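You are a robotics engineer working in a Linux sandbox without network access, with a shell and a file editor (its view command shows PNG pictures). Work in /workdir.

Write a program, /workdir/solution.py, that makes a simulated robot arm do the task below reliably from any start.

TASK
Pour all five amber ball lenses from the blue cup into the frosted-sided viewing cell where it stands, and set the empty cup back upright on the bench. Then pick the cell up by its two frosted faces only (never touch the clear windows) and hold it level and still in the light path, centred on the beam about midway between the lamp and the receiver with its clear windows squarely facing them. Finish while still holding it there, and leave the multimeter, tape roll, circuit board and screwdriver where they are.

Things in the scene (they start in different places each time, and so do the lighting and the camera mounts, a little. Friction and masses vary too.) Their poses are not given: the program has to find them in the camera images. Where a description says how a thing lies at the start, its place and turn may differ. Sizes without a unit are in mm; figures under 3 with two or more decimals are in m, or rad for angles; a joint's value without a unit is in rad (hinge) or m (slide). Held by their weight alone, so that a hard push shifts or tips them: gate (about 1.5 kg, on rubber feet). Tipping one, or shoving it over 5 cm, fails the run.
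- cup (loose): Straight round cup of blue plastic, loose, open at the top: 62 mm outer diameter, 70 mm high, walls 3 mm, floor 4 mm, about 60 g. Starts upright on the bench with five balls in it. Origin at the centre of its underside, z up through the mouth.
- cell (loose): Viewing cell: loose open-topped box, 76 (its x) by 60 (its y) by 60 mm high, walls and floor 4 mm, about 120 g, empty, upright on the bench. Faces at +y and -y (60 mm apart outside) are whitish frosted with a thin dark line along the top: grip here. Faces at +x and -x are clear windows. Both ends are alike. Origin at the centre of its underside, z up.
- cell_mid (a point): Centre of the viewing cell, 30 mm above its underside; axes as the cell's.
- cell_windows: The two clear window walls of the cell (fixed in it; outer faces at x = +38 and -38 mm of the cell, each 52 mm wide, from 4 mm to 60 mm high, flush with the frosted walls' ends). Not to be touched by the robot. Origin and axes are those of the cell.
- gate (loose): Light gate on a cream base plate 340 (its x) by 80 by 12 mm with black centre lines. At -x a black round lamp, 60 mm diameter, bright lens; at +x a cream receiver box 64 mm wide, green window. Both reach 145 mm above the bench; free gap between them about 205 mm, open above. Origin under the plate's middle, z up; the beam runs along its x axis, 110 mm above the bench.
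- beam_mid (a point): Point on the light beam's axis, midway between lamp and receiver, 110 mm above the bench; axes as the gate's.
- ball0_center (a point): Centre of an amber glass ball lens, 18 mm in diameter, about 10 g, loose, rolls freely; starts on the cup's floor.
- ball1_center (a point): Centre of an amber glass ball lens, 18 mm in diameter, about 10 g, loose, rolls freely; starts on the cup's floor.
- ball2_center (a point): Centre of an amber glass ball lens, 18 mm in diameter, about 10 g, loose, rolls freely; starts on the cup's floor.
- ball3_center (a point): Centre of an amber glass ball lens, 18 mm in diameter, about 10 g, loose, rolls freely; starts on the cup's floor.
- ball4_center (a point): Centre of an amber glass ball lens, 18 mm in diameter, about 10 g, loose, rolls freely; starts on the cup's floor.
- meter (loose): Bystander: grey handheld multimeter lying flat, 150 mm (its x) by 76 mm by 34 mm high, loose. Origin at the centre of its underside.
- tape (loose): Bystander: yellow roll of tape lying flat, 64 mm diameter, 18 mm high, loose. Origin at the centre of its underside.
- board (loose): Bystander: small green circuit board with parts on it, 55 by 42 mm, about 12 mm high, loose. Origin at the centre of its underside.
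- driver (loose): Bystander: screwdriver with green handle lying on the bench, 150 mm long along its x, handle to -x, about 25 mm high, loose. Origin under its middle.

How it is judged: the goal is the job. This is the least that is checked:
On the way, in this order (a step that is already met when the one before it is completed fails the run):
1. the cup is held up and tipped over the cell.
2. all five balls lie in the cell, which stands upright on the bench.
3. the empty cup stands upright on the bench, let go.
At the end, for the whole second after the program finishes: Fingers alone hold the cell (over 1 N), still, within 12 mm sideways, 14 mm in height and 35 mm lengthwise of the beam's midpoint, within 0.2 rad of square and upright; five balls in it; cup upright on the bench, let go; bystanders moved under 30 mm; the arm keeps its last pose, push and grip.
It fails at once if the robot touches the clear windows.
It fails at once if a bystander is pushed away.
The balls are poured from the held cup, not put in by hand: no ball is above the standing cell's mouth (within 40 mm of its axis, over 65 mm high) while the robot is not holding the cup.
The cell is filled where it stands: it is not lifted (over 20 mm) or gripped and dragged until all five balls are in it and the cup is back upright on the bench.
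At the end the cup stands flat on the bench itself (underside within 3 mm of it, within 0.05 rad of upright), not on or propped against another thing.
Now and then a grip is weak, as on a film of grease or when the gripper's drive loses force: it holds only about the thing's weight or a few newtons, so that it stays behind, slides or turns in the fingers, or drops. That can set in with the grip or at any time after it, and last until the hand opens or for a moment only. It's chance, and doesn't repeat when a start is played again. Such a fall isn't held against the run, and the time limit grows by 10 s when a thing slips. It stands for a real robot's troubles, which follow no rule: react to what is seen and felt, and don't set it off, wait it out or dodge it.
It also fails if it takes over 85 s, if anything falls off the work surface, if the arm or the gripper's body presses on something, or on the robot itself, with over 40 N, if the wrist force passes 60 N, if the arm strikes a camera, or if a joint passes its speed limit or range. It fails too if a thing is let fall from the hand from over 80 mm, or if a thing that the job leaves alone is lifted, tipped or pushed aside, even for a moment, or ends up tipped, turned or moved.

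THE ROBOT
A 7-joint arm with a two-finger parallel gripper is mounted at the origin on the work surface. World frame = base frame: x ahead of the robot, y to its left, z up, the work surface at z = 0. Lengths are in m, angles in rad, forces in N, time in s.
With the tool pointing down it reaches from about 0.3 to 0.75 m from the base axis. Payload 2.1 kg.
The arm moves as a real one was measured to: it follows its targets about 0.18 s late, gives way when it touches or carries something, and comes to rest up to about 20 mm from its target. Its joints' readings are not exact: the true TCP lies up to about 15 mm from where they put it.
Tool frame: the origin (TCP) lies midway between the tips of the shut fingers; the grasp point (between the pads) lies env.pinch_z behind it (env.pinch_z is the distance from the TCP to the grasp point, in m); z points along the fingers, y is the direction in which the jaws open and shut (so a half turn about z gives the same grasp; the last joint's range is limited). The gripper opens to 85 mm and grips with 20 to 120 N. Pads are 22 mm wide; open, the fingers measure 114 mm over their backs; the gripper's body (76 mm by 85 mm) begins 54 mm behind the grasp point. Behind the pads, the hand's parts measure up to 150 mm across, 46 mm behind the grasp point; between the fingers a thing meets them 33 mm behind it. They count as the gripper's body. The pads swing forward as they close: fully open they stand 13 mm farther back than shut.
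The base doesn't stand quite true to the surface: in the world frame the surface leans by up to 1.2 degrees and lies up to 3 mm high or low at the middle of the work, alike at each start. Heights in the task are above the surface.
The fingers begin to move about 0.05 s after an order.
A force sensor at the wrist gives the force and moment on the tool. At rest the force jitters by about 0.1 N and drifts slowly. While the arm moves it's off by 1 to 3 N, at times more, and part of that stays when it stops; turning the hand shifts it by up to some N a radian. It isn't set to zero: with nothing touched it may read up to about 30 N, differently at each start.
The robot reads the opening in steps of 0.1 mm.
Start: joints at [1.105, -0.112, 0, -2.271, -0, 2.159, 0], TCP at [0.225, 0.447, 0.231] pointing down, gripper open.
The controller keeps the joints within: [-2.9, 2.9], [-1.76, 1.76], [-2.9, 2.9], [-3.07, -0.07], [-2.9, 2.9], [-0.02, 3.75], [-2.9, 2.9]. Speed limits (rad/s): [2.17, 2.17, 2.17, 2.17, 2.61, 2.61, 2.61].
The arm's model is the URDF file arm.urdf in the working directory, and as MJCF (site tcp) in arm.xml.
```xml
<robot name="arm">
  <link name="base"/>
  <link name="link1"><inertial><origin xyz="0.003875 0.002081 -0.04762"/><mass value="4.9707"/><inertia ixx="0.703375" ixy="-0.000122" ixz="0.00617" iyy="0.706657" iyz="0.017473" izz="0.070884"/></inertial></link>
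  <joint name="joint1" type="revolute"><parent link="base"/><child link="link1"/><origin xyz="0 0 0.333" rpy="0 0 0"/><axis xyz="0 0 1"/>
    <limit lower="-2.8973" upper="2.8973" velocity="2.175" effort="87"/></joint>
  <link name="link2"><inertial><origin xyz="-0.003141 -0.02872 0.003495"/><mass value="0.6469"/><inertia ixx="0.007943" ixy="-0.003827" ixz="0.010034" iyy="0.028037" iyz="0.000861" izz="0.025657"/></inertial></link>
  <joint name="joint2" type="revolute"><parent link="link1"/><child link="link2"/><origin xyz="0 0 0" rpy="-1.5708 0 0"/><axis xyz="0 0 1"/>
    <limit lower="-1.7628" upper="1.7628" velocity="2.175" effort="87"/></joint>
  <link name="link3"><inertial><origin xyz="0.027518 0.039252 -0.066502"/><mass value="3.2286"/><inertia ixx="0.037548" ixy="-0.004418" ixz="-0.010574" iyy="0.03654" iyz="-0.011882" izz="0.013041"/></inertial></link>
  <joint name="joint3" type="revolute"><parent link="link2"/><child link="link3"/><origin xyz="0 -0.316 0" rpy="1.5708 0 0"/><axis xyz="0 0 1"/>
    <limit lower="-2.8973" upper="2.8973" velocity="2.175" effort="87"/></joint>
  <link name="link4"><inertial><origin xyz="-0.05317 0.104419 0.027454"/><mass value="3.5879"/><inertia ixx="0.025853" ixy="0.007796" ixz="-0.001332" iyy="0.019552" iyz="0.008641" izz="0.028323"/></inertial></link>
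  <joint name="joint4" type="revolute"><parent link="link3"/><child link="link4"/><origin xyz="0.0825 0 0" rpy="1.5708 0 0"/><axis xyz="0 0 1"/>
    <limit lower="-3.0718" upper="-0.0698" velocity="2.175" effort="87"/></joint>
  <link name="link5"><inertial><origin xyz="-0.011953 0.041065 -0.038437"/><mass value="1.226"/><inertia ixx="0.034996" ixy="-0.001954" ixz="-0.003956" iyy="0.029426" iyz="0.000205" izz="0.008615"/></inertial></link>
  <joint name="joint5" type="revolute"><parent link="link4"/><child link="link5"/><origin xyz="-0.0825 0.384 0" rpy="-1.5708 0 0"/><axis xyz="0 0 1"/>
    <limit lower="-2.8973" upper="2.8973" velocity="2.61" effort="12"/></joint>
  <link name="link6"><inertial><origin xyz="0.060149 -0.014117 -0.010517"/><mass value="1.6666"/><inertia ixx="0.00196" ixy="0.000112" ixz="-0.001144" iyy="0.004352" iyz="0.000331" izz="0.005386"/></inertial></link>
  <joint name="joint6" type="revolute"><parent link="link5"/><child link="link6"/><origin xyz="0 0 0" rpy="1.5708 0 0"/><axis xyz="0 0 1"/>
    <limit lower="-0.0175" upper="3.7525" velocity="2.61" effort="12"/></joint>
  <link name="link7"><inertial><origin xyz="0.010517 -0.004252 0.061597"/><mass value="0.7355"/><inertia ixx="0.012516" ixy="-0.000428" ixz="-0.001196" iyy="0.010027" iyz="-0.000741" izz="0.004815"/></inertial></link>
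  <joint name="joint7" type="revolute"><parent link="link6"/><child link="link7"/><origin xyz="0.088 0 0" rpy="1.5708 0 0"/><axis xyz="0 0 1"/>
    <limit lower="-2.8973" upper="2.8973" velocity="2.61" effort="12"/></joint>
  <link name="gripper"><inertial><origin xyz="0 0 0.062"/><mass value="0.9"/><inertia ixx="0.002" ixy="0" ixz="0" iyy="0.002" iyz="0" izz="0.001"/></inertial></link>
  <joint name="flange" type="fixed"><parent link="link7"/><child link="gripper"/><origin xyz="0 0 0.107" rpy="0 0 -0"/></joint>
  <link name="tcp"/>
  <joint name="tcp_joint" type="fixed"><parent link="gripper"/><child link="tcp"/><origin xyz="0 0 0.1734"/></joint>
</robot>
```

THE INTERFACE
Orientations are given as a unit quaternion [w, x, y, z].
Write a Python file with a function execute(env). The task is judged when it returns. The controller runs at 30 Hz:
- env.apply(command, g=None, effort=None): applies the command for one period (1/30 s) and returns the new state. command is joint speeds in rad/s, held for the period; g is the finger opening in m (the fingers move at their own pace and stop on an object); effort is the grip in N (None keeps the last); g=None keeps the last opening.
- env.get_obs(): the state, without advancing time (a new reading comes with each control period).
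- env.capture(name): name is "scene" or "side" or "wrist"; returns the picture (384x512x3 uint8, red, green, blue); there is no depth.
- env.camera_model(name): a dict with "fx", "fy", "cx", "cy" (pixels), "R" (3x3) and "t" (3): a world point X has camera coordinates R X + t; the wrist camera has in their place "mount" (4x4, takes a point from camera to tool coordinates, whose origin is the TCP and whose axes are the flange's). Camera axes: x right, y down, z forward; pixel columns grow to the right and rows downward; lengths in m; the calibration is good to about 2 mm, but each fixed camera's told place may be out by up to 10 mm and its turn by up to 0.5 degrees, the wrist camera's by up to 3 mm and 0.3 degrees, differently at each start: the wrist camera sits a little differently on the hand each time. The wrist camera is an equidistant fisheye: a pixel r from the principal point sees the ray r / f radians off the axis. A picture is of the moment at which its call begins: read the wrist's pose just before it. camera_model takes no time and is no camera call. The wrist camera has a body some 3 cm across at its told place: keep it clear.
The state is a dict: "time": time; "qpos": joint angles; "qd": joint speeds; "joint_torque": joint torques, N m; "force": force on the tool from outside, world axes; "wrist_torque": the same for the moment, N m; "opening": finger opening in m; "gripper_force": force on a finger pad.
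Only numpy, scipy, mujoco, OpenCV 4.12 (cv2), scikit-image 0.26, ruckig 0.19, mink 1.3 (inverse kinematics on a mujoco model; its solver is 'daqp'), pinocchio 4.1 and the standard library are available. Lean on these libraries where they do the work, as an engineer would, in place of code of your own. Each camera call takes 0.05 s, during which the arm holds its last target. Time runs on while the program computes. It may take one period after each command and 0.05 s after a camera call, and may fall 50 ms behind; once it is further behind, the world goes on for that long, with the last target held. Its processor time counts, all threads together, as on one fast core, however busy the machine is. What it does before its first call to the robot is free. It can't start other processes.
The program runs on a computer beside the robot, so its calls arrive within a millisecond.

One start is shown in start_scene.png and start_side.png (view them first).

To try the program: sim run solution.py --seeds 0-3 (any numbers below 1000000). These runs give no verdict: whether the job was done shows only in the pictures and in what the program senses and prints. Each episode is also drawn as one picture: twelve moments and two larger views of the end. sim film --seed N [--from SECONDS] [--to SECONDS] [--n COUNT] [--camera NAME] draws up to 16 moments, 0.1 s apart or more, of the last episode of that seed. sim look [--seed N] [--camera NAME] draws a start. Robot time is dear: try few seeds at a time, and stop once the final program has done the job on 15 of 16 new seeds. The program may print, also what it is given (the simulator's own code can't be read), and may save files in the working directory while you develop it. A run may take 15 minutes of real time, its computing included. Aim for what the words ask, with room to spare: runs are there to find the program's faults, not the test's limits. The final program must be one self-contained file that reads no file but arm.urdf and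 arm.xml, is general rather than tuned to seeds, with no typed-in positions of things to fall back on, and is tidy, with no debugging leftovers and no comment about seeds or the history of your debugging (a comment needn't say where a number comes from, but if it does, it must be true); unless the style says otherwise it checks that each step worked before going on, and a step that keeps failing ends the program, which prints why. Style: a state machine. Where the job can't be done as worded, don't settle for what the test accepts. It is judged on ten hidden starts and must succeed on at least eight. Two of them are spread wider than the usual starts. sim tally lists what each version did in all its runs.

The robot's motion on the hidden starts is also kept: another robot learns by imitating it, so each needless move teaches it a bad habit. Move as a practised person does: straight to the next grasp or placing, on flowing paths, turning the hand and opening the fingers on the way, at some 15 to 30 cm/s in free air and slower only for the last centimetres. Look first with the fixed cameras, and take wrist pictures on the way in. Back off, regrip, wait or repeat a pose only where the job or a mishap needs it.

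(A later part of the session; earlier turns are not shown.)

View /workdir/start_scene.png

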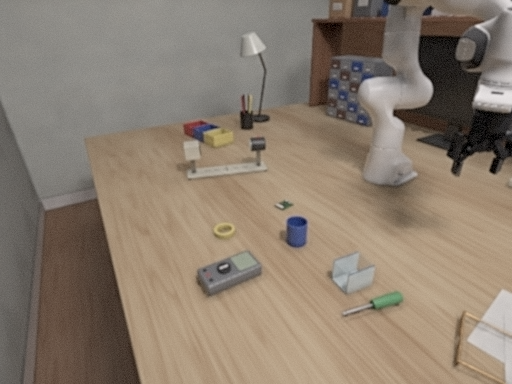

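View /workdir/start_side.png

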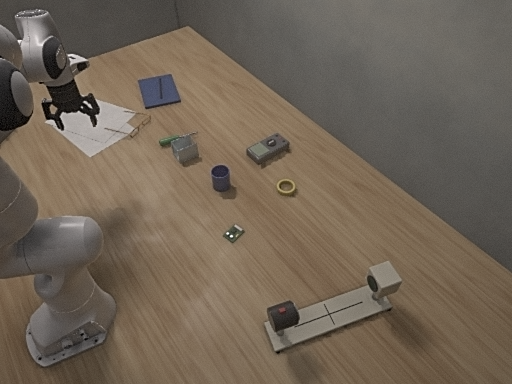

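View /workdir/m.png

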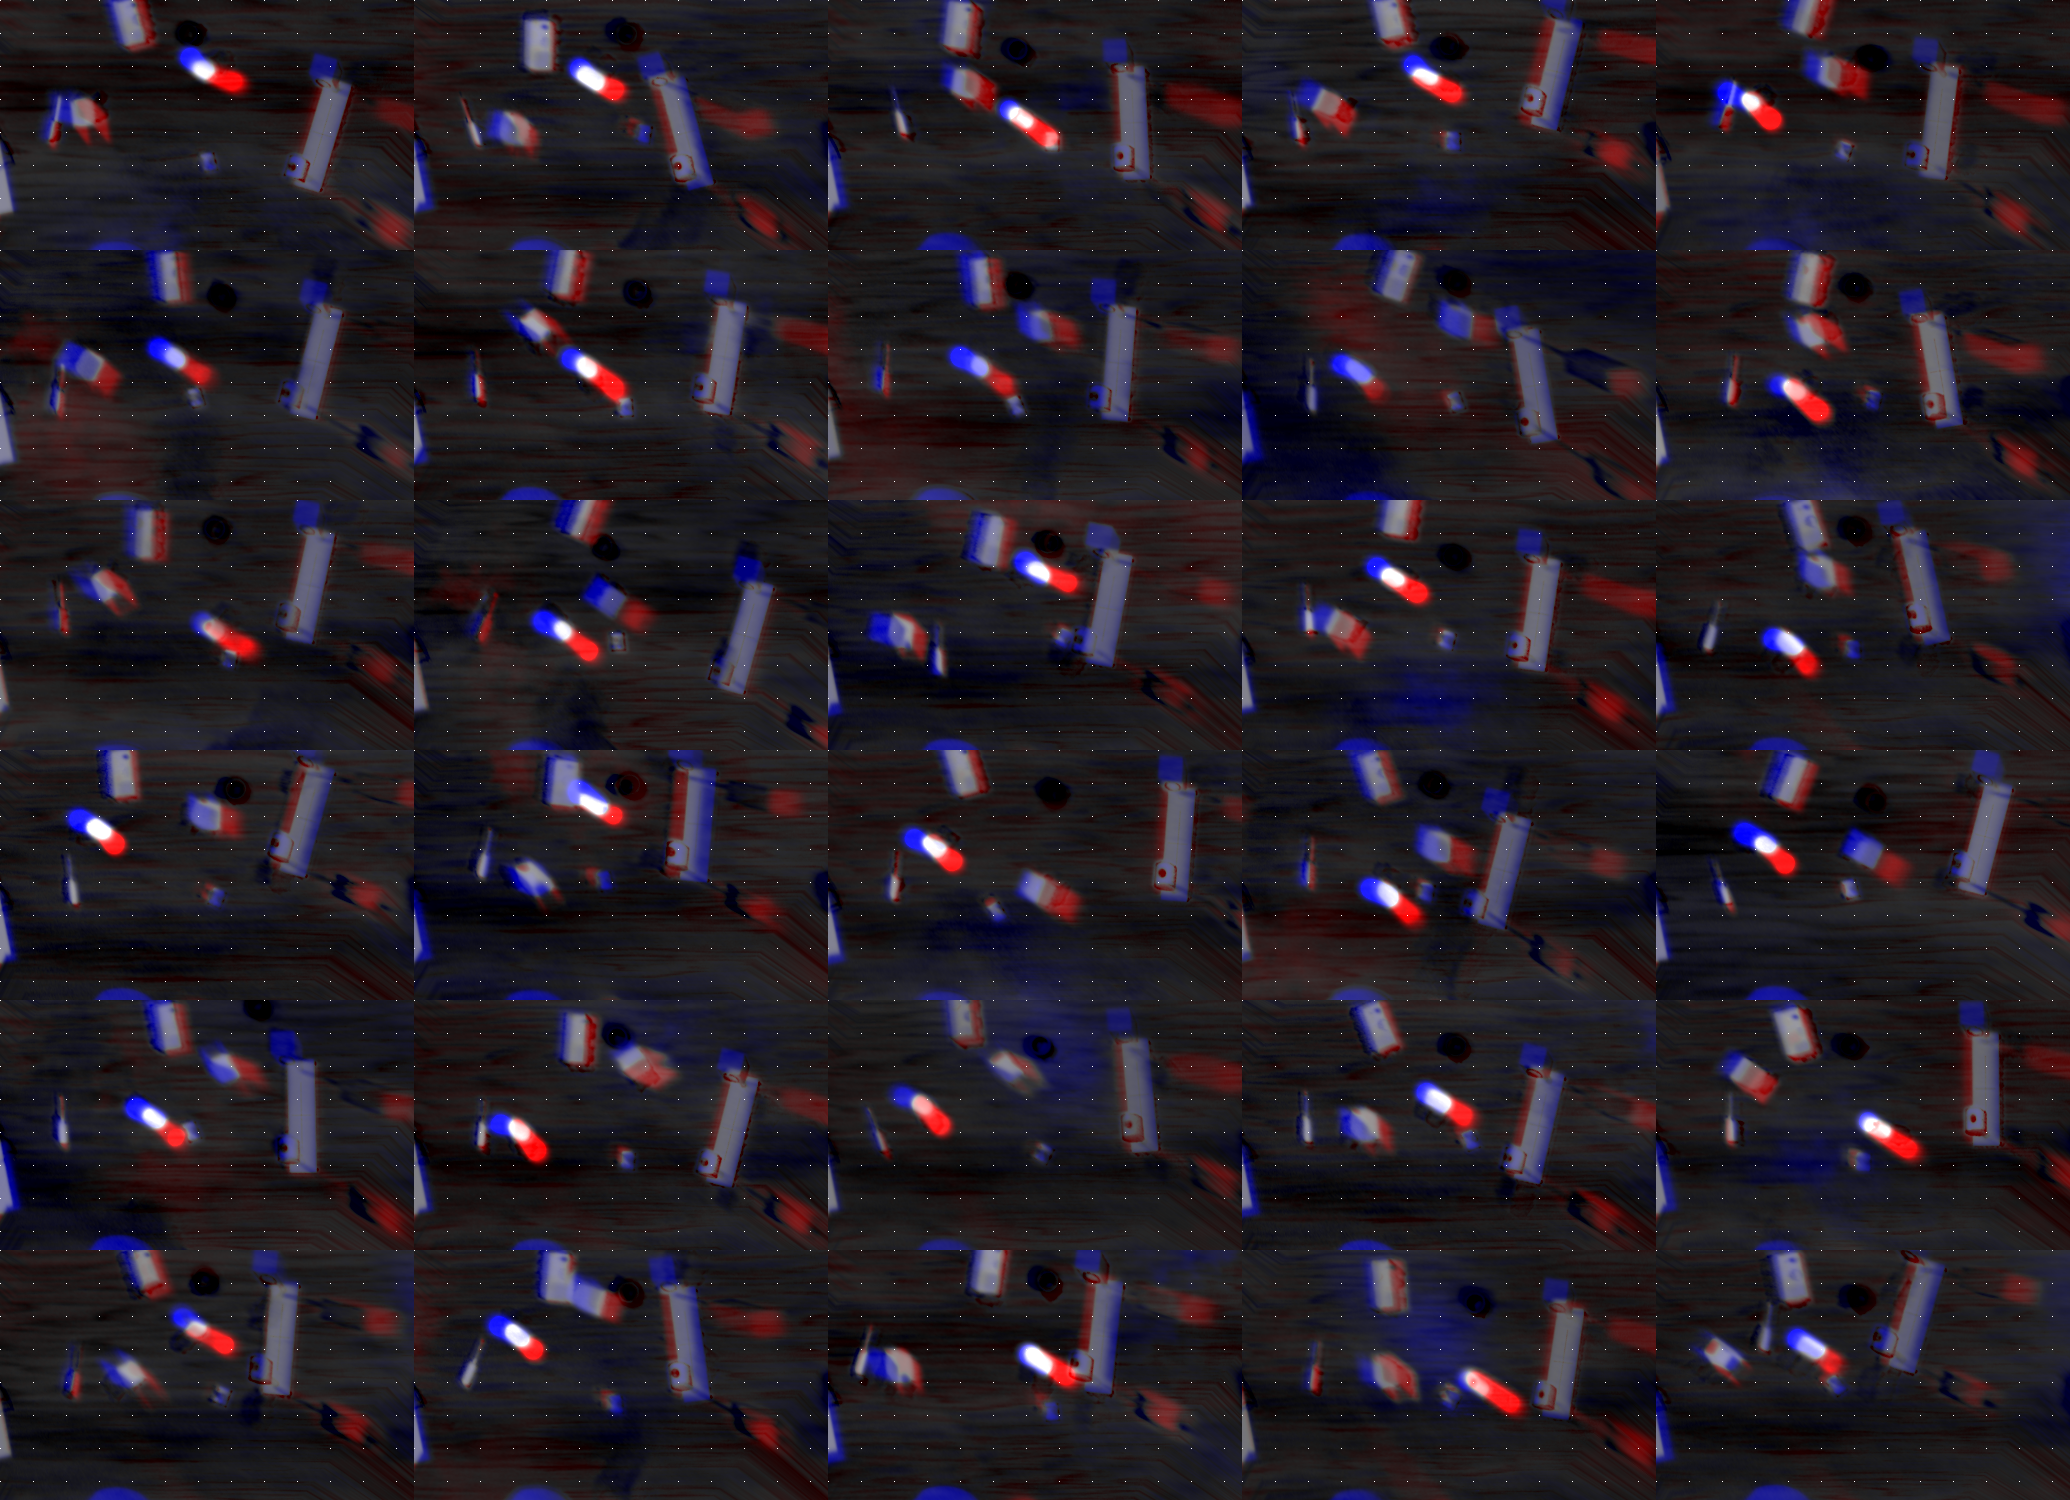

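```bash
cd /workdir; cat > vis.py <<'E'
import cv2
import numpy as np
from scipy.spatial.transform import Rotation
cv2.setNumThreads(1)

def pose(p=(0, 0, 0), yaw=0.0, tilt=0.0):
    c, s, ct, st = np.cos(yaw), np.sin(yaw), np.cos(tilt), np.sin(tilt)
    return np.array([[c * ct, -s, c * st, p[0]], [s * ct, c, s * st, p[1]], [-st, 0, ct, p[2]], [0, 0, 0, 1.0]])
def apply(T, pts):
    return pts @ T[:3, :3].T + T[:3, 3]
def box(x, y, z):
    return np.array([[a, b, c] for a in x for b in y for c in z]) / 1000
def drum(radius, ends, n=20):
    a = np.arange(n) * 2 * np.pi / n
    return np.array([[radius * np.cos(t), radius * np.sin(t), e] for e in ends for t in a]) / 1000

CUP=[drum(31,(0,70))]
CELL=[box((-38,38),(26,30),(0,60)),box((-38,38),(-30,-26),(0,60)),box((-38,38),(-30,30),(0,4))]
METER=[box((-75,75),(-38,38),(0,30))]
GATE=[box((-170,170),(-40,40),(3,12)), drum(30,(-163,-103),12)[:,[2,0,1]]+[0,0,.11], box((103,163),(-32,32),(78,145)),box((-141,-125),(-8,8),(12,90)),box((125,141),(-8,8),(12,90))]

class View:
    def __init__(self, image, model, tool=None):
        self.rgb = cv2.GaussianBlur(image.astype(np.float32), (0, 0), 0.7)
        self.f = np.array([model['fx'], model['fy']]); self.c = np.array([model['cx'], model['cy']])
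        self.fisheye = tool is not None
        if self.fisheye:
            self.T = np.linalg.inv(tool @ np.asarray(model['mount']))
        else:
            self.T = np.eye(4); self.T[:3, :3] = model['R']; self.T[:3, 3] = model['t']
        self.eye = -self.T[:3, :3].T @ self.T[:3, 3]
        r, g, b = cv2.split(cv2.log(self.rgb + 4))
        self.cool = b - r
        self.blue = b - g
    def project(self, pts):
        p = apply(self.T, pts)
        if self.fisheye:
            r = np.hypot(p[..., 0], p[..., 1]) + 1e-9
            k = np.arctan2(r, p[..., 2]) / r
        else:
            k = 1 / np.maximum(p[..., 2], 1e-3)
        return p[..., :2] * k[..., None] * self.f + self.c
def sample(img, uv):
    uv = uv.astype(np.float32)
    return cv2.remap(img, uv[..., 0], uv[..., 1], cv2.INTER_LINEAR, borderMode=cv2.BORDER_REPLICATE)
E
cat > t3.py <<'E'
from vis import *
import pickle
D=[pickle.load(open('data/st%02d.pkl'%i,'rb')) for i in range(40)]
rows=[]
for i in (7,8,10,11,16,22,26,28):
    r=[]
    for c,(x,y) in (('side',(130,110)),('scene',(140,130))):
        v=View(D[i][c],D[i][c+'_m'])
        s=np.s_[y:y+160,x:x+220]
        a=v.cool[s]-np.median(v.cool[s]); b=v.blue[s]-np.median(v.blue[s])
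        print(i,c,np.median(v.cool[s]).round(2),np.median(v.blue[s]).round(2),np.percentile(a,[5,80,99.7]).round(2),np.percentile(b,[5,80,99.7]).round(2))
        r+= [D[i][c][s][...,::-1],cv2.applyColorMap(np.clip(a*255,0,255).astype('u1'),cv2.COLORMAP_JET),cv2.applyColorMap(np.clip(b*255,0,255).astype('u1'),cv2.COLORMAP_JET)]
    rows.append(np.hstack(r))
cv2.imwrite('m.png',cv2.resize(np.vstack(rows),None,fx=1.4,fy=1.4))
E
python t3.py
```

View /workdir/m.png

```text
7 side -0.39 -0.2 [-0.06  0.03  1.16] [-0.03  0.01  0.8 ]
7 scene -0.32 -0.16 [-0.04  0.02  0.44] [-0.02  0.01  0.36]
8 side -0.4 -0.2 [-0.06  0.03  0.76] [-0.03  0.01  0.57]
8 scene -0.26 -0.13 [-0.07  0.05  0.32] [-0.04  0.03  0.27]
10 side -0.41 -0.23 [-0.05  0.02  0.41] [-0.02  0.01  0.35]
10 scene -0.32 -0.17 [-0.05  0.02  0.56] [-0.02  0.01  0.43]
11 side -0.43 -0.22 [-0.06  0.03  0.87] [-0.03  0.01  0.67]
11 scene -0.33 -0.16 [-0.06  0.03  0.7 ] [-0.03  0.02  0.5 ]
16 side -0.42 -0.24 [-0.06  0.03  1.29] [-0.03  0.02  0.84]
16 scene -0.29 -0.16 [-0.06  0.04  0.76] [-0.03  0.02  0.56]
22 side -0.32 -0.18 [-0.07  0.08  0.46] [-0.04  0.05  0.35]
22 scene -0.28 -0.16 [-0.05  0.03  0.74] [-0.02  0.01  0.57]
26 side -0.38 -0.22 [-0.06  0.06  0.95] [-0.03  0.03  0.66]
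26 scene -0.31 -0.17 [-0.05  0.03  1.39] [-0.03  0.01  0.96]
28 side -0.34 -0.18 [-0.05  0.08  0.46] [-0.03  0.04  0.39]
28 scene -0.31 -0.16 [-0.05  0.03  0.88] [-0.02  0.01  0.62]
```

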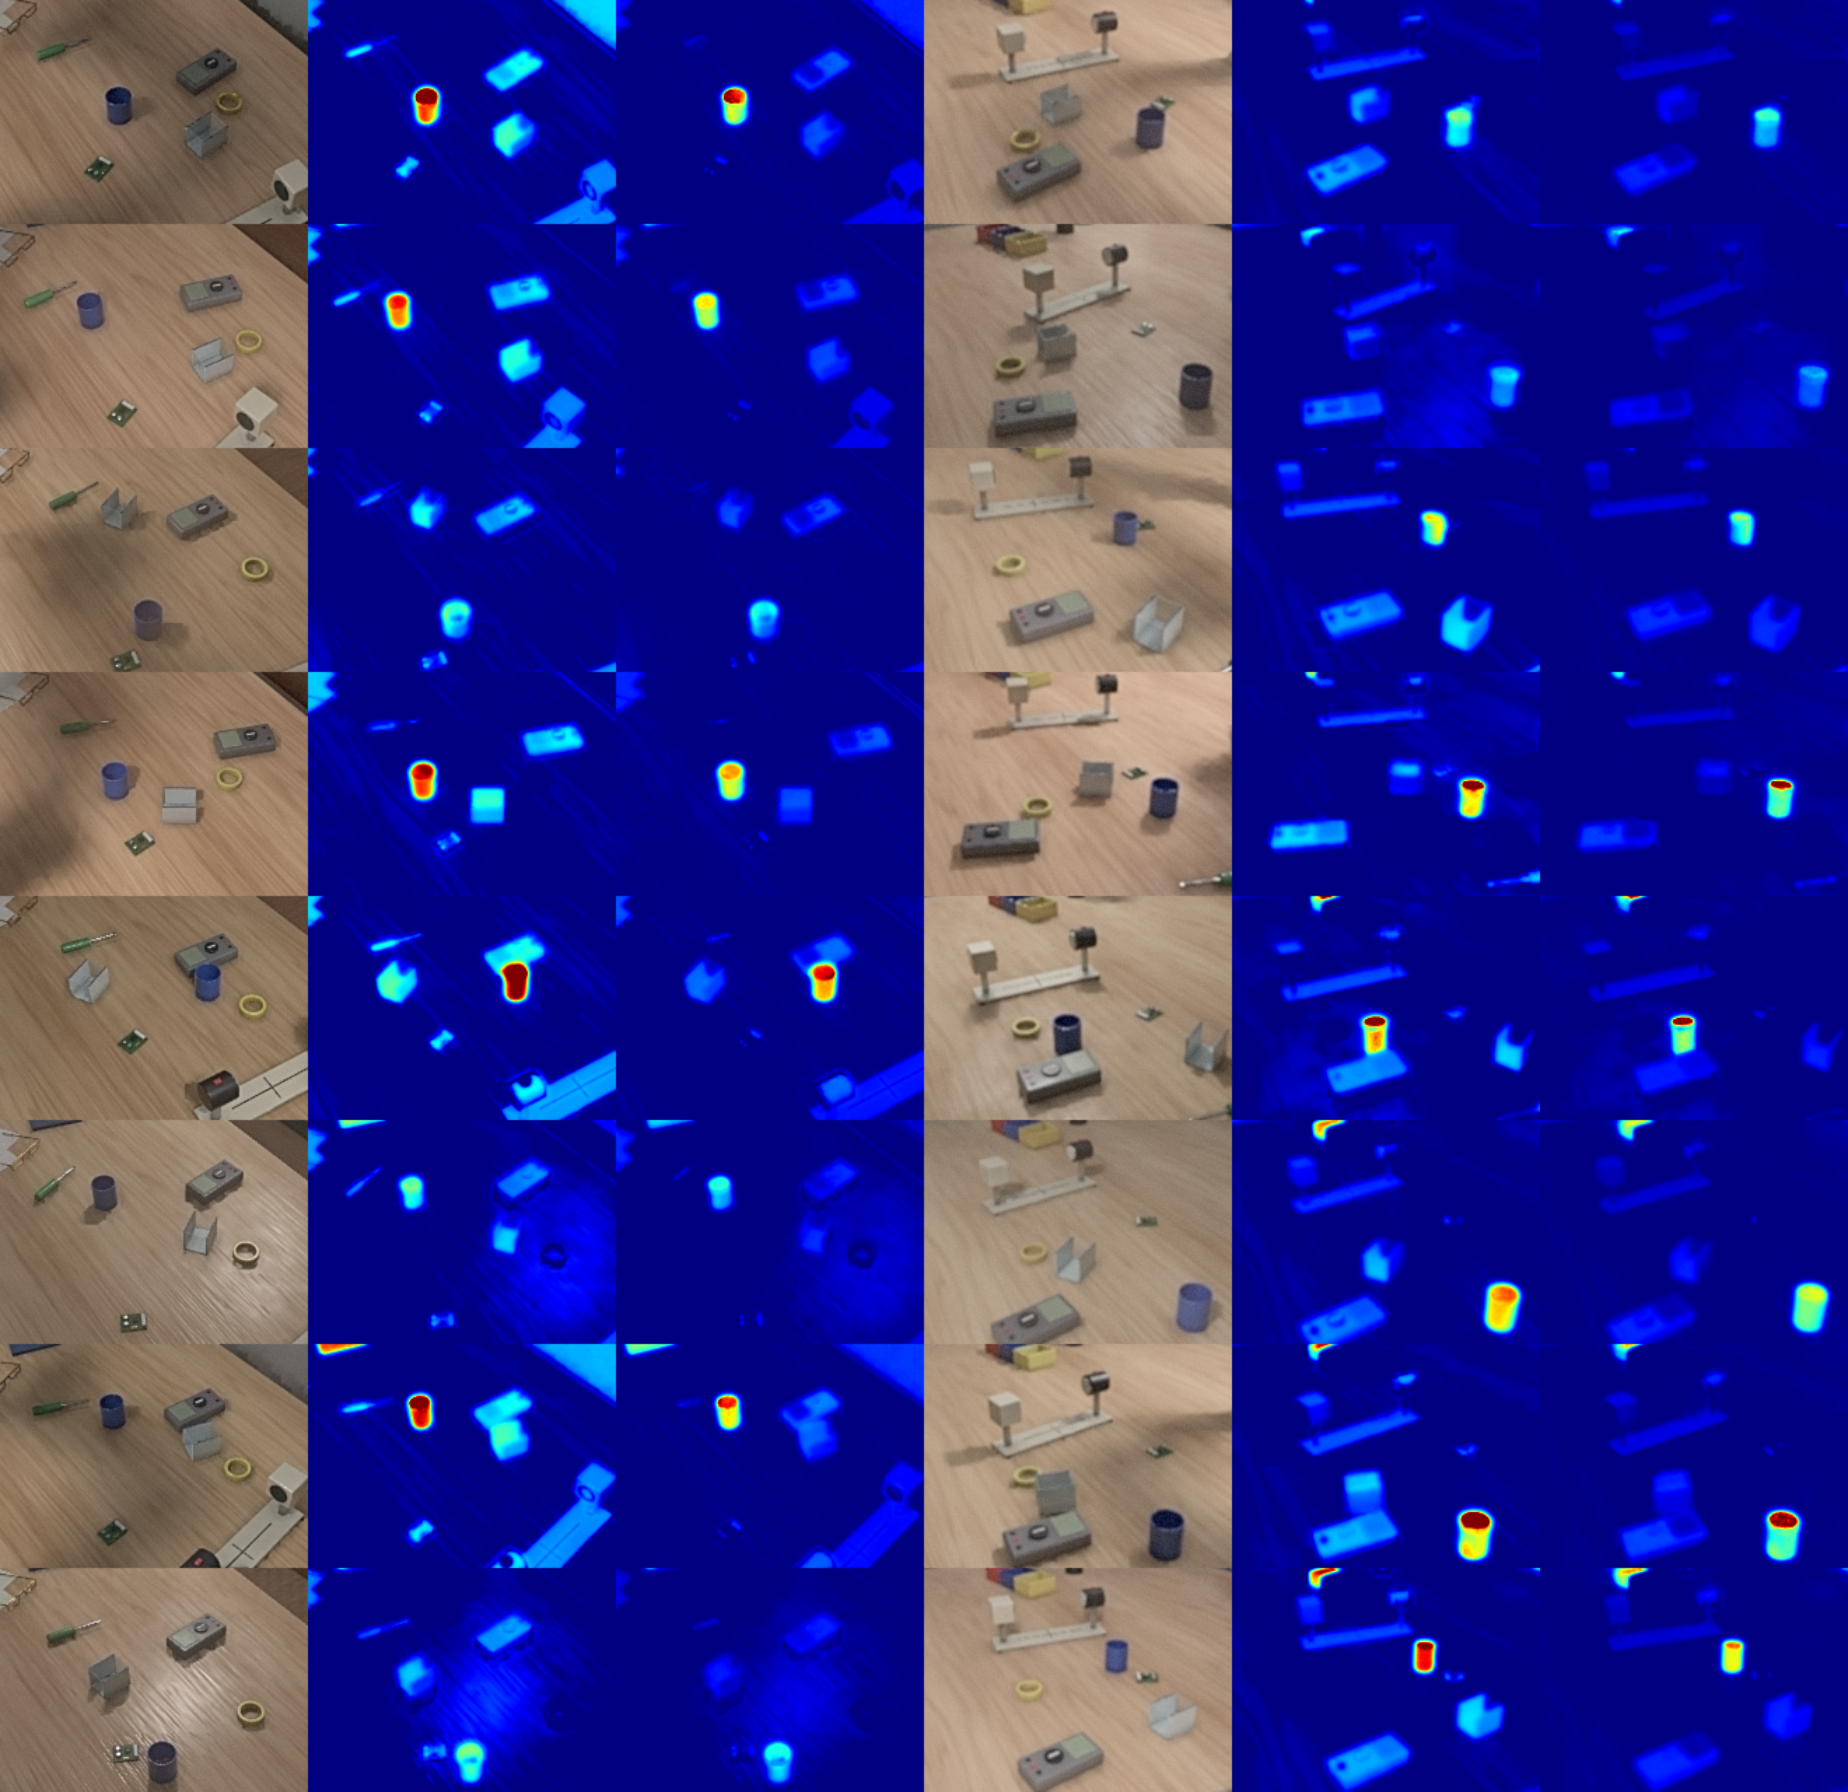

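```bash
cd /workdir; cat >> vis.py <<'E'

def paint(canvas, view, parts, T, value=1, origin=(0, 0)):
    for part in parts:
        uv = view.project(apply(T, part)) - origin
        cv2.fillConvexPoly(canvas, cv2.convexHull(np.round(uv * 16).astype(np.int32)), value, cv2.LINE_8, 4)
    return canvas

def relief(channel, size):
    small = cv2.resize(channel, None, fx=0.25, fy=0.25, interpolation=cv2.INTER_AREA)
    ground = cv2.medianBlur(np.clip(small * 150 + 128, 0, 255).astype(np.uint8), size)
    ground = cv2.resize((ground.astype(np.float32) - 128) / 150, channel.shape[::-1])
    return channel - ground

def match(view, feature, parts, T, reach, rim=5):
    """Slide the thing's silhouette over the feature image: (correlation, pixel shift)."""
    uv = view.project(apply(T, np.vstack(parts)))
    lo = np.floor(uv.min(0)).astype(int) - rim
    size = np.ceil(uv.max(0)).astype(int) + rim - lo
    template = paint(np.zeros(size[::-1], np.uint8), view, parts, T, 1, lo).astype(np.float32)
    window = cv2.getRectSubPix(feature, tuple(size + 2 * reach), tuple(lo + (size - 1) / 2))
    _, score, _, at = cv2.minMaxLoc(cv2.matchTemplate(window, cv2.GaussianBlur(template, (0, 0), 1.0), cv2.TM_CCOEFF_NORMED))
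    return score, np.array(at) - reach

GX, GY = np.meshgrid(np.arange(0.2, 0.95, 0.01), np.arange(-0.65, 0.65, 0.01), indexing='ij')
def peaks(views, features, height, width, reach, count):
    pts = np.dstack([GX, GY, np.full_like(GX, height)])
    both = np.minimum(*[cv2.GaussianBlur(sample(f, v.project(pts)), (0, 0), width / 0.01) for v, f in zip(views, features)])
    both[np.hypot(GX, GY) > reach] = 0
    i, j = np.nonzero((both == cv2.dilate(both, np.ones((7, 7), np.uint8))) & (both > 0.01))
    order = np.argsort(-both[i, j])[:count]
    return [np.array([GX[i[k], j[k]], GY[i[k], j[k]], 0]) for k in order]

def place(views, features, parts, p, yaws, reach):
    best = None
    for yaw in yaws:
        found = [match(v, f, parts, pose(p, yaw), reach) for v, f in zip(views, features)]
        score = np.mean([s for s, _ in found])
        if best is None or score > best[0]:
            best = score, yaw, np.concatenate([d for _, d in found])
    score, yaw, shift = best
    probe = p + np.array([[0, 0, 0], [0.01, 0, 0], [0, 0.01, 0]])
    uv = np.hstack([v.project(probe) for v in views])
    step = np.linalg.lstsq((uv[1:] - uv[0]).T / 0.01, shift, rcond=None)[0]
    return score, p + [*step, 0], yaw

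def survey(views, log=None):
    cool = [np.clip(relief(v.cool, 21), 0, 0.3) for v in views]
    blue = [np.clip(relief(v.blue, 21) - 0.5*relief(v.cool,21), 0, 0.15) for v in views]
    out = {}
    for name, parts, feats, height, width, reach, count, turn, n, slide in (
            ('cup', CUP, blue, 0.035, 0.015, 0.82, 2, 0, 1, 8),
            ('gate', GATE, cool, 0.012, 0.05, 0.85, 4, 2*np.pi, 24, 16),
            ('meter', METER, cool, 0.02, 0.03, 1.0, 3, np.pi, 8, 12),
            ('cell', CELL, cool, 0.03, 0.015, 0.82, 3, np.pi, 12, 8)):
        yaws = np.arange(n) * turn / n
        c = [place(views, feats, parts, p, yaws, slide) for p in peaks(views, feats, height, width, reach, count)]
        c.sort(key=lambda c: -c[0])
        score, p, yaw = c[0]
        if n>1: score, p, yaw = place(views, feats, parts, p, yaw + np.linspace(-.6, .6, 7) * turn / n, 8)
        out[name] = (p, yaw, score, c[1][0] if len(c)>1 else 0)
        for v, f, g in zip(views, feats, cool):
            _, d = match(v, f, parts, pose(p, yaw), 8)
            g[cv2.dilate(paint(np.zeros(g.shape, np.uint8), v, parts, pose(p, yaw), 1, -d), np.ones((3+2*(name=='cup'),)*2, np.uint8)) > 0] = 0
    return out
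E
cat > t4.py <<'E'
from vis import *
import pickle,time
D=[pickle.load(open('data/st%02d.pkl'%i,'rb')) for i in range(40)]
T=[];R=[]
for i,d in enumerate(D):
    t=time.time()
    vs=[View(d[c],d[c+'_m']) for c in ('side','scene')]
    o=survey(vs);R.append(o)
    print(i,'%.2f'%(time.time()-t),' '.join('%s %.3f %.3f %4.0f (%.2f/%.2f)'%(k,v[0][0],v[0][1],np.degrees(v[1]),v[2],v[3]) for k,v in o.items()),'| %.3f %.3f'%(np.linalg.norm(o['cup'][0]-o['cell'][0]),np.linalg.norm(o['meter'][0]-o['cell'][0])))
    p,yaw=o['cell'][:2];row=[]
    for v,c in zip(vs,('side','scene')):
        _,dd=match(v,np.clip(relief(v.cool,21),0,.3),CELL,pose(p,yaw),8)
        u=v.project(p+[0,0,.03])+dd
        im=cv2.resize(cv2.getRectSubPix(d[c],(56,56),tuple(u)),None,fx=3.5,fy=3.5,interpolation=cv2.INTER_CUBIC)[...,::-1].copy()
        for y in (-.028,.028):
            e=(v.project(apply(pose(p,yaw),np.array([[-.038,y,.06],[.038,y,.06]])))+dd-u+28)*3.5
            cv2.line(im,tuple(e[0].astype(int)),tuple(e[1].astype(int)),(0,0,255))
        row.append(im)
    T.append(np.hstack(row))
pickle.dump(R,open('data/coarse.pkl','wb'))
cv2.imwrite('m.png',np.vstack([np.hstack(T[5*r:5*r+5]) for r in range(8)]))
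E
python t4.py
```

View /workdir/m.png

```text
0 0.38 cup 0.641 0.007    0 (0.97/0.00) gate 0.450 -0.346  342 (0.87/0.50) meter 0.783 0.229   18 (0.93/0.71) cell 0.510 0.372    3 (0.95/0.53) | 0.387 0.309
1 0.34 cup 0.617 0.089    0 (0.98/0.63) gate 0.454 -0.191   15 (0.85/0.46) meter 0.718 0.247    0 (0.91/0.76) cell 0.466 0.321  168 (0.88/0.52) | 0.277 0.263
2 0.33 cup 0.496 0.039    0 (0.96/0.65) gate 0.485 -0.294    3 (0.83/0.80) meter 0.775 0.225   -4 (0.89/0.71) cell 0.597 0.206  168 (0.94/0.53) | 0.196 0.178
3 0.34 cup 0.619 0.069    0 (0.97/0.63) gate 0.633 -0.319  345 (0.88/0.46) meter 0.793 0.175    9 (0.90/0.72) cell 0.539 0.367  156 (0.94/0.56) | 0.308 0.317
4 0.33 cup 0.544 0.333    0 (0.98/0.48) gate 0.488 -0.227   -9 (0.88/0.51) meter 0.821 0.165  162 (0.90/0.72) cell 0.635 0.098  168 (0.96/0.55) | 0.252 0.198
5 0.34 cup 0.529 0.097    0 (0.97/0.66) gate 0.517 -0.327  345 (0.82/0.46) meter 0.772 0.114    4 (0.89/0.71) cell 0.505 0.349  153 (0.91/0.53) | 0.253 0.356
6 0.34 cup 0.499 0.104    0 (0.98/0.40) gate 0.532 -0.309  351 (0.84/0.50) meter 0.784 0.162   -9 (0.88/0.73) cell 0.624 0.252   36 (0.95/0.54) | 0.194 0.184
7 0.33 cup 0.502 0.167    0 (0.96/0.61) gate 0.511 -0.250   -6 (0.85/0.50) meter 0.757 0.159    4 (0.90/0.73) cell 0.626 -0.016    0 (0.91/0.56) | 0.221 0.219
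8 0.34 cup 0.487 0.273    0 (0.94/0.00) gate 0.445 -0.255  189 (0.77/0.52) meter 0.780 0.153  166 (0.87/0.68) cell 0.636 -0.035  168 (0.87/0.52) | 0.342 0.237
9 0.34 cup 0.428 0.202    0 (0.97/0.63) gate 0.490 -0.229    9 (0.86/0.55) meter 0.771 0.165  -14 (0.86/0.67) cell 0.609 0.155   15 (0.96/0.52) | 0.187 0.162
10 0.34 cup 0.463 -0.021    0 (0.94/0.71) gate 0.597 -0.309  348 (0.88/0.49) meter 0.749 0.182    0 (0.90/0.73) cell 0.591 0.305   27 (0.95/0.54) | 0.351 0.200
11 0.34 cup 0.461 0.177    0 (0.97/0.61) gate 0.441 -0.373  345 (0.74/0.48) meter 0.808 0.113  166 (0.87/0.70) cell 0.545 0.030  144 (0.91/0.53) | 0.169 0.276
12 0.34 cup 0.636 -0.010    0 (0.96/0.42) gate 0.528 -0.221  168 (0.80/0.48) meter 0.733 0.132   -9 (0.89/0.75) cell 0.458 0.399  168 (0.95/0.50) | 0.446 0.384
13 0.33 cup 0.617 0.168    0 (0.96/0.44) gate 0.512 -0.268  351 (0.88/0.48) meter 0.815 0.149   -9 (0.92/0.76) cell 0.476 0.332  159 (0.91/0.52) | 0.216 0.385
14 0.34 cup 0.419 0.221    0 (0.98/0.59) gate 0.591 -0.183   12 (0.81/0.58) meter 0.790 0.170   27 (0.79/0.68) cell 0.638 0.129    0 (0.93/0.52) | 0.237 0.158
15 0.34 cup 0.613 0.328    0 (0.98/0.53) gate 0.646 -0.298  345 (0.82/0.49) meter 0.779 0.253    4 (0.89/0.72) cell 0.656 -0.004   -9 (0.95/0.54) | 0.335 0.285
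16 0.34 cup 0.689 0.082    0 (0.94/0.91) gate 0.628 -0.226   -6 (0.84/0.44) meter 0.752 0.174   -9 (0.79/0.68) cell 0.465 0.261   27 (0.93/0.55) | 0.287 0.300
17 0.33 cup 0.562 0.301    0 (0.97/0.00) gate 0.576 -0.426   -6 (0.83/0.78) meter 0.795 0.218   18 (0.92/0.77) cell 0.430 -0.018  156 (0.95/0.53) | 0.346 0.435
18 0.34 cup 0.417 0.182    0 (0.97/0.60) gate 0.487 -0.166  165 (0.70/0.52) meter 0.777 0.220   22 (0.91/0.75) cell 0.561 0.032  168 (0.95/0.56) | 0.208 0.286
19 0.33 cup 0.567 0.296    0 (0.98/0.70) gate 0.591 -0.366  345 (0.83/0.50) meter 0.761 0.213  162 (0.89/0.75) cell 0.542 -0.015  156 (0.94/0.55) | 0.312 0.316
20 0.34 cup 0.496 0.161    0 (0.95/0.66) gate 0.500 -0.284    0 (0.79/0.51) meter 0.771 0.114   14 (0.89/0.70) cell 0.648 -0.054   21 (0.90/0.51) | 0.263 0.208
21 0.34 cup 0.458 0.304    0 (0.97/0.51) gate 0.466 -0.333  345 (0.82/0.46) meter 0.736 0.132   -4 (0.87/0.73) cell 0.660 -0.043  123 (0.92/0.53) | 0.402 0.191
22 0.34 cup 0.534 0.339    0 (0.95/0.47) gate 0.566 -0.313    6 (0.80/0.51) meter 0.798 0.218    4 (0.86/0.67) cell 0.649 0.084   39 (0.88/0.51) | 0.279 0.201
23 0.33 cup 0.548 0.029    0 (0.98/0.64) gate 0.476 -0.269  345 (0.81/0.48) meter 0.771 0.211   18 (0.89/0.72) cell 0.475 0.251    0 (0.96/0.50) | 0.233 0.299
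24 0.33 cup 0.462 -0.049    0 (0.97/0.71) gate 0.586 -0.365    0 (0.86/0.85) meter 0.753 0.208   18 (0.92/0.72) cell 0.627 0.346  144 (0.94/0.51) | 0.428 0.186
25 0.34 cup 0.617 0.033    0 (0.94/0.00) gate 0.587 -0.221   -3 (0.83/0.47) meter 0.795 0.182   18 (0.86/0.70) cell 0.481 0.229   36 (0.92/0.55) | 0.239 0.317
26 0.35 cup 0.594 0.315    0 (0.98/0.66) gate 0.568 -0.203    6 (0.86/0.52) meter 0.772 0.187    4 (0.76/0.69) cell 0.702 0.083  159 (0.85/0.59) | 0.256 0.126
27 0.34 cup 0.518 -0.017    0 (0.98/0.58) gate 0.601 -0.202   -6 (0.86/0.82) meter 0.799 0.138   -4 (0.90/0.75) cell 0.506 0.411    0 (0.90/0.52) | 0.428 0.401
28 0.35 cup 0.445 -0.091    0 (0.95/0.59) gate 0.518 -0.342  351 (0.86/0.45) meter 0.748 0.193    4 (0.87/0.72) cell 0.485 0.190    0 (0.93/0.53) | 0.284 0.264
29 0.34 cup 0.558 0.156    0 (0.96/0.58) gate 0.660 -0.157  345 (0.83/0.46) meter 0.772 0.216    9 (0.90/0.70) cell 0.537 0.423   54 (0.96/0.56) | 0.267 0.313
30 0.36 cup 0.500 0.275    0 (0.98/0.47) gate 0.479 -0.309    3 (0.79/0.53) meter 0.793 0.155   -4 (0.87/0.75) cell 0.564 -0.017  156 (0.93/0.52) | 0.299 0.287
31 0.34 cup 0.531 -0.046    0 (0.96/0.70) gate 0.452 -0.341   -3 (0.73/0.49) meter 0.755 0.203    4 (0.88/0.74) cell 0.549 0.290  159 (0.95/0.51) | 0.336 0.224
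32 0.33 cup 0.517 0.404    0 (0.89/0.67) gate 0.643 -0.288   -6 (0.88/0.50) meter 0.776 0.154   -4 (0.89/0.71) cell 0.645 0.031   18 (0.95/0.53) | 0.394 0.180
33 0.33 cup 0.454 -0.011    0 (0.96/0.67) gate 0.603 -0.301  351 (0.89/0.50) meter 0.769 0.207    4 (0.90/0.76) cell 0.477 0.203    0 (0.94/0.54) | 0.215 0.292
34 0.35 cup 0.540 0.402    0 (0.97/0.64) gate 0.572 -0.356    3 (0.77/0.50) meter 0.744 0.153  171 (0.86/0.73) cell 0.487 0.023   12 (0.91/0.52) | 0.383 0.288
35 0.35 cup 0.474 0.255    0 (0.98/0.65) gate 0.510 -0.381   15 (0.70/0.50) meter 0.722 0.108   -9 (0.90/0.76) cell 0.516 -0.072   27 (0.95/0.57) | 0.329 0.273
36 0.35 cup 0.526 0.033    0 (0.97/0.40) gate 0.491 -0.386   -6 (0.73/0.48) meter 0.767 0.175   14 (0.88/0.66) cell 0.518 0.355   45 (0.95/0.55) | 0.322 0.307
37 0.35 cup 0.609 0.112    0 (0.97/0.71) gate 0.507 -0.374    6 (0.76/0.49) meter 0.768 0.112    0 (0.91/0.72) cell 0.412 0.229  144 (0.92/0.52) | 0.229 0.375
38 0.35 cup 0.450 0.174    0 (0.97/0.59) gate 0.583 -0.356    3 (0.75/0.50) meter 0.798 0.140   -4 (0.90/0.73) cell 0.520 -0.042    3 (0.95/0.54) | 0.228 0.333
39 0.33 cup 0.624 0.237    0 (0.96/0.63) gate 0.643 -0.304   -6 (0.83/0.46) meter 0.738 0.126   -9 (0.88/0.73) cell 0.502 0.120  174 (0.93/0.53) | 0.170 0.236
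```

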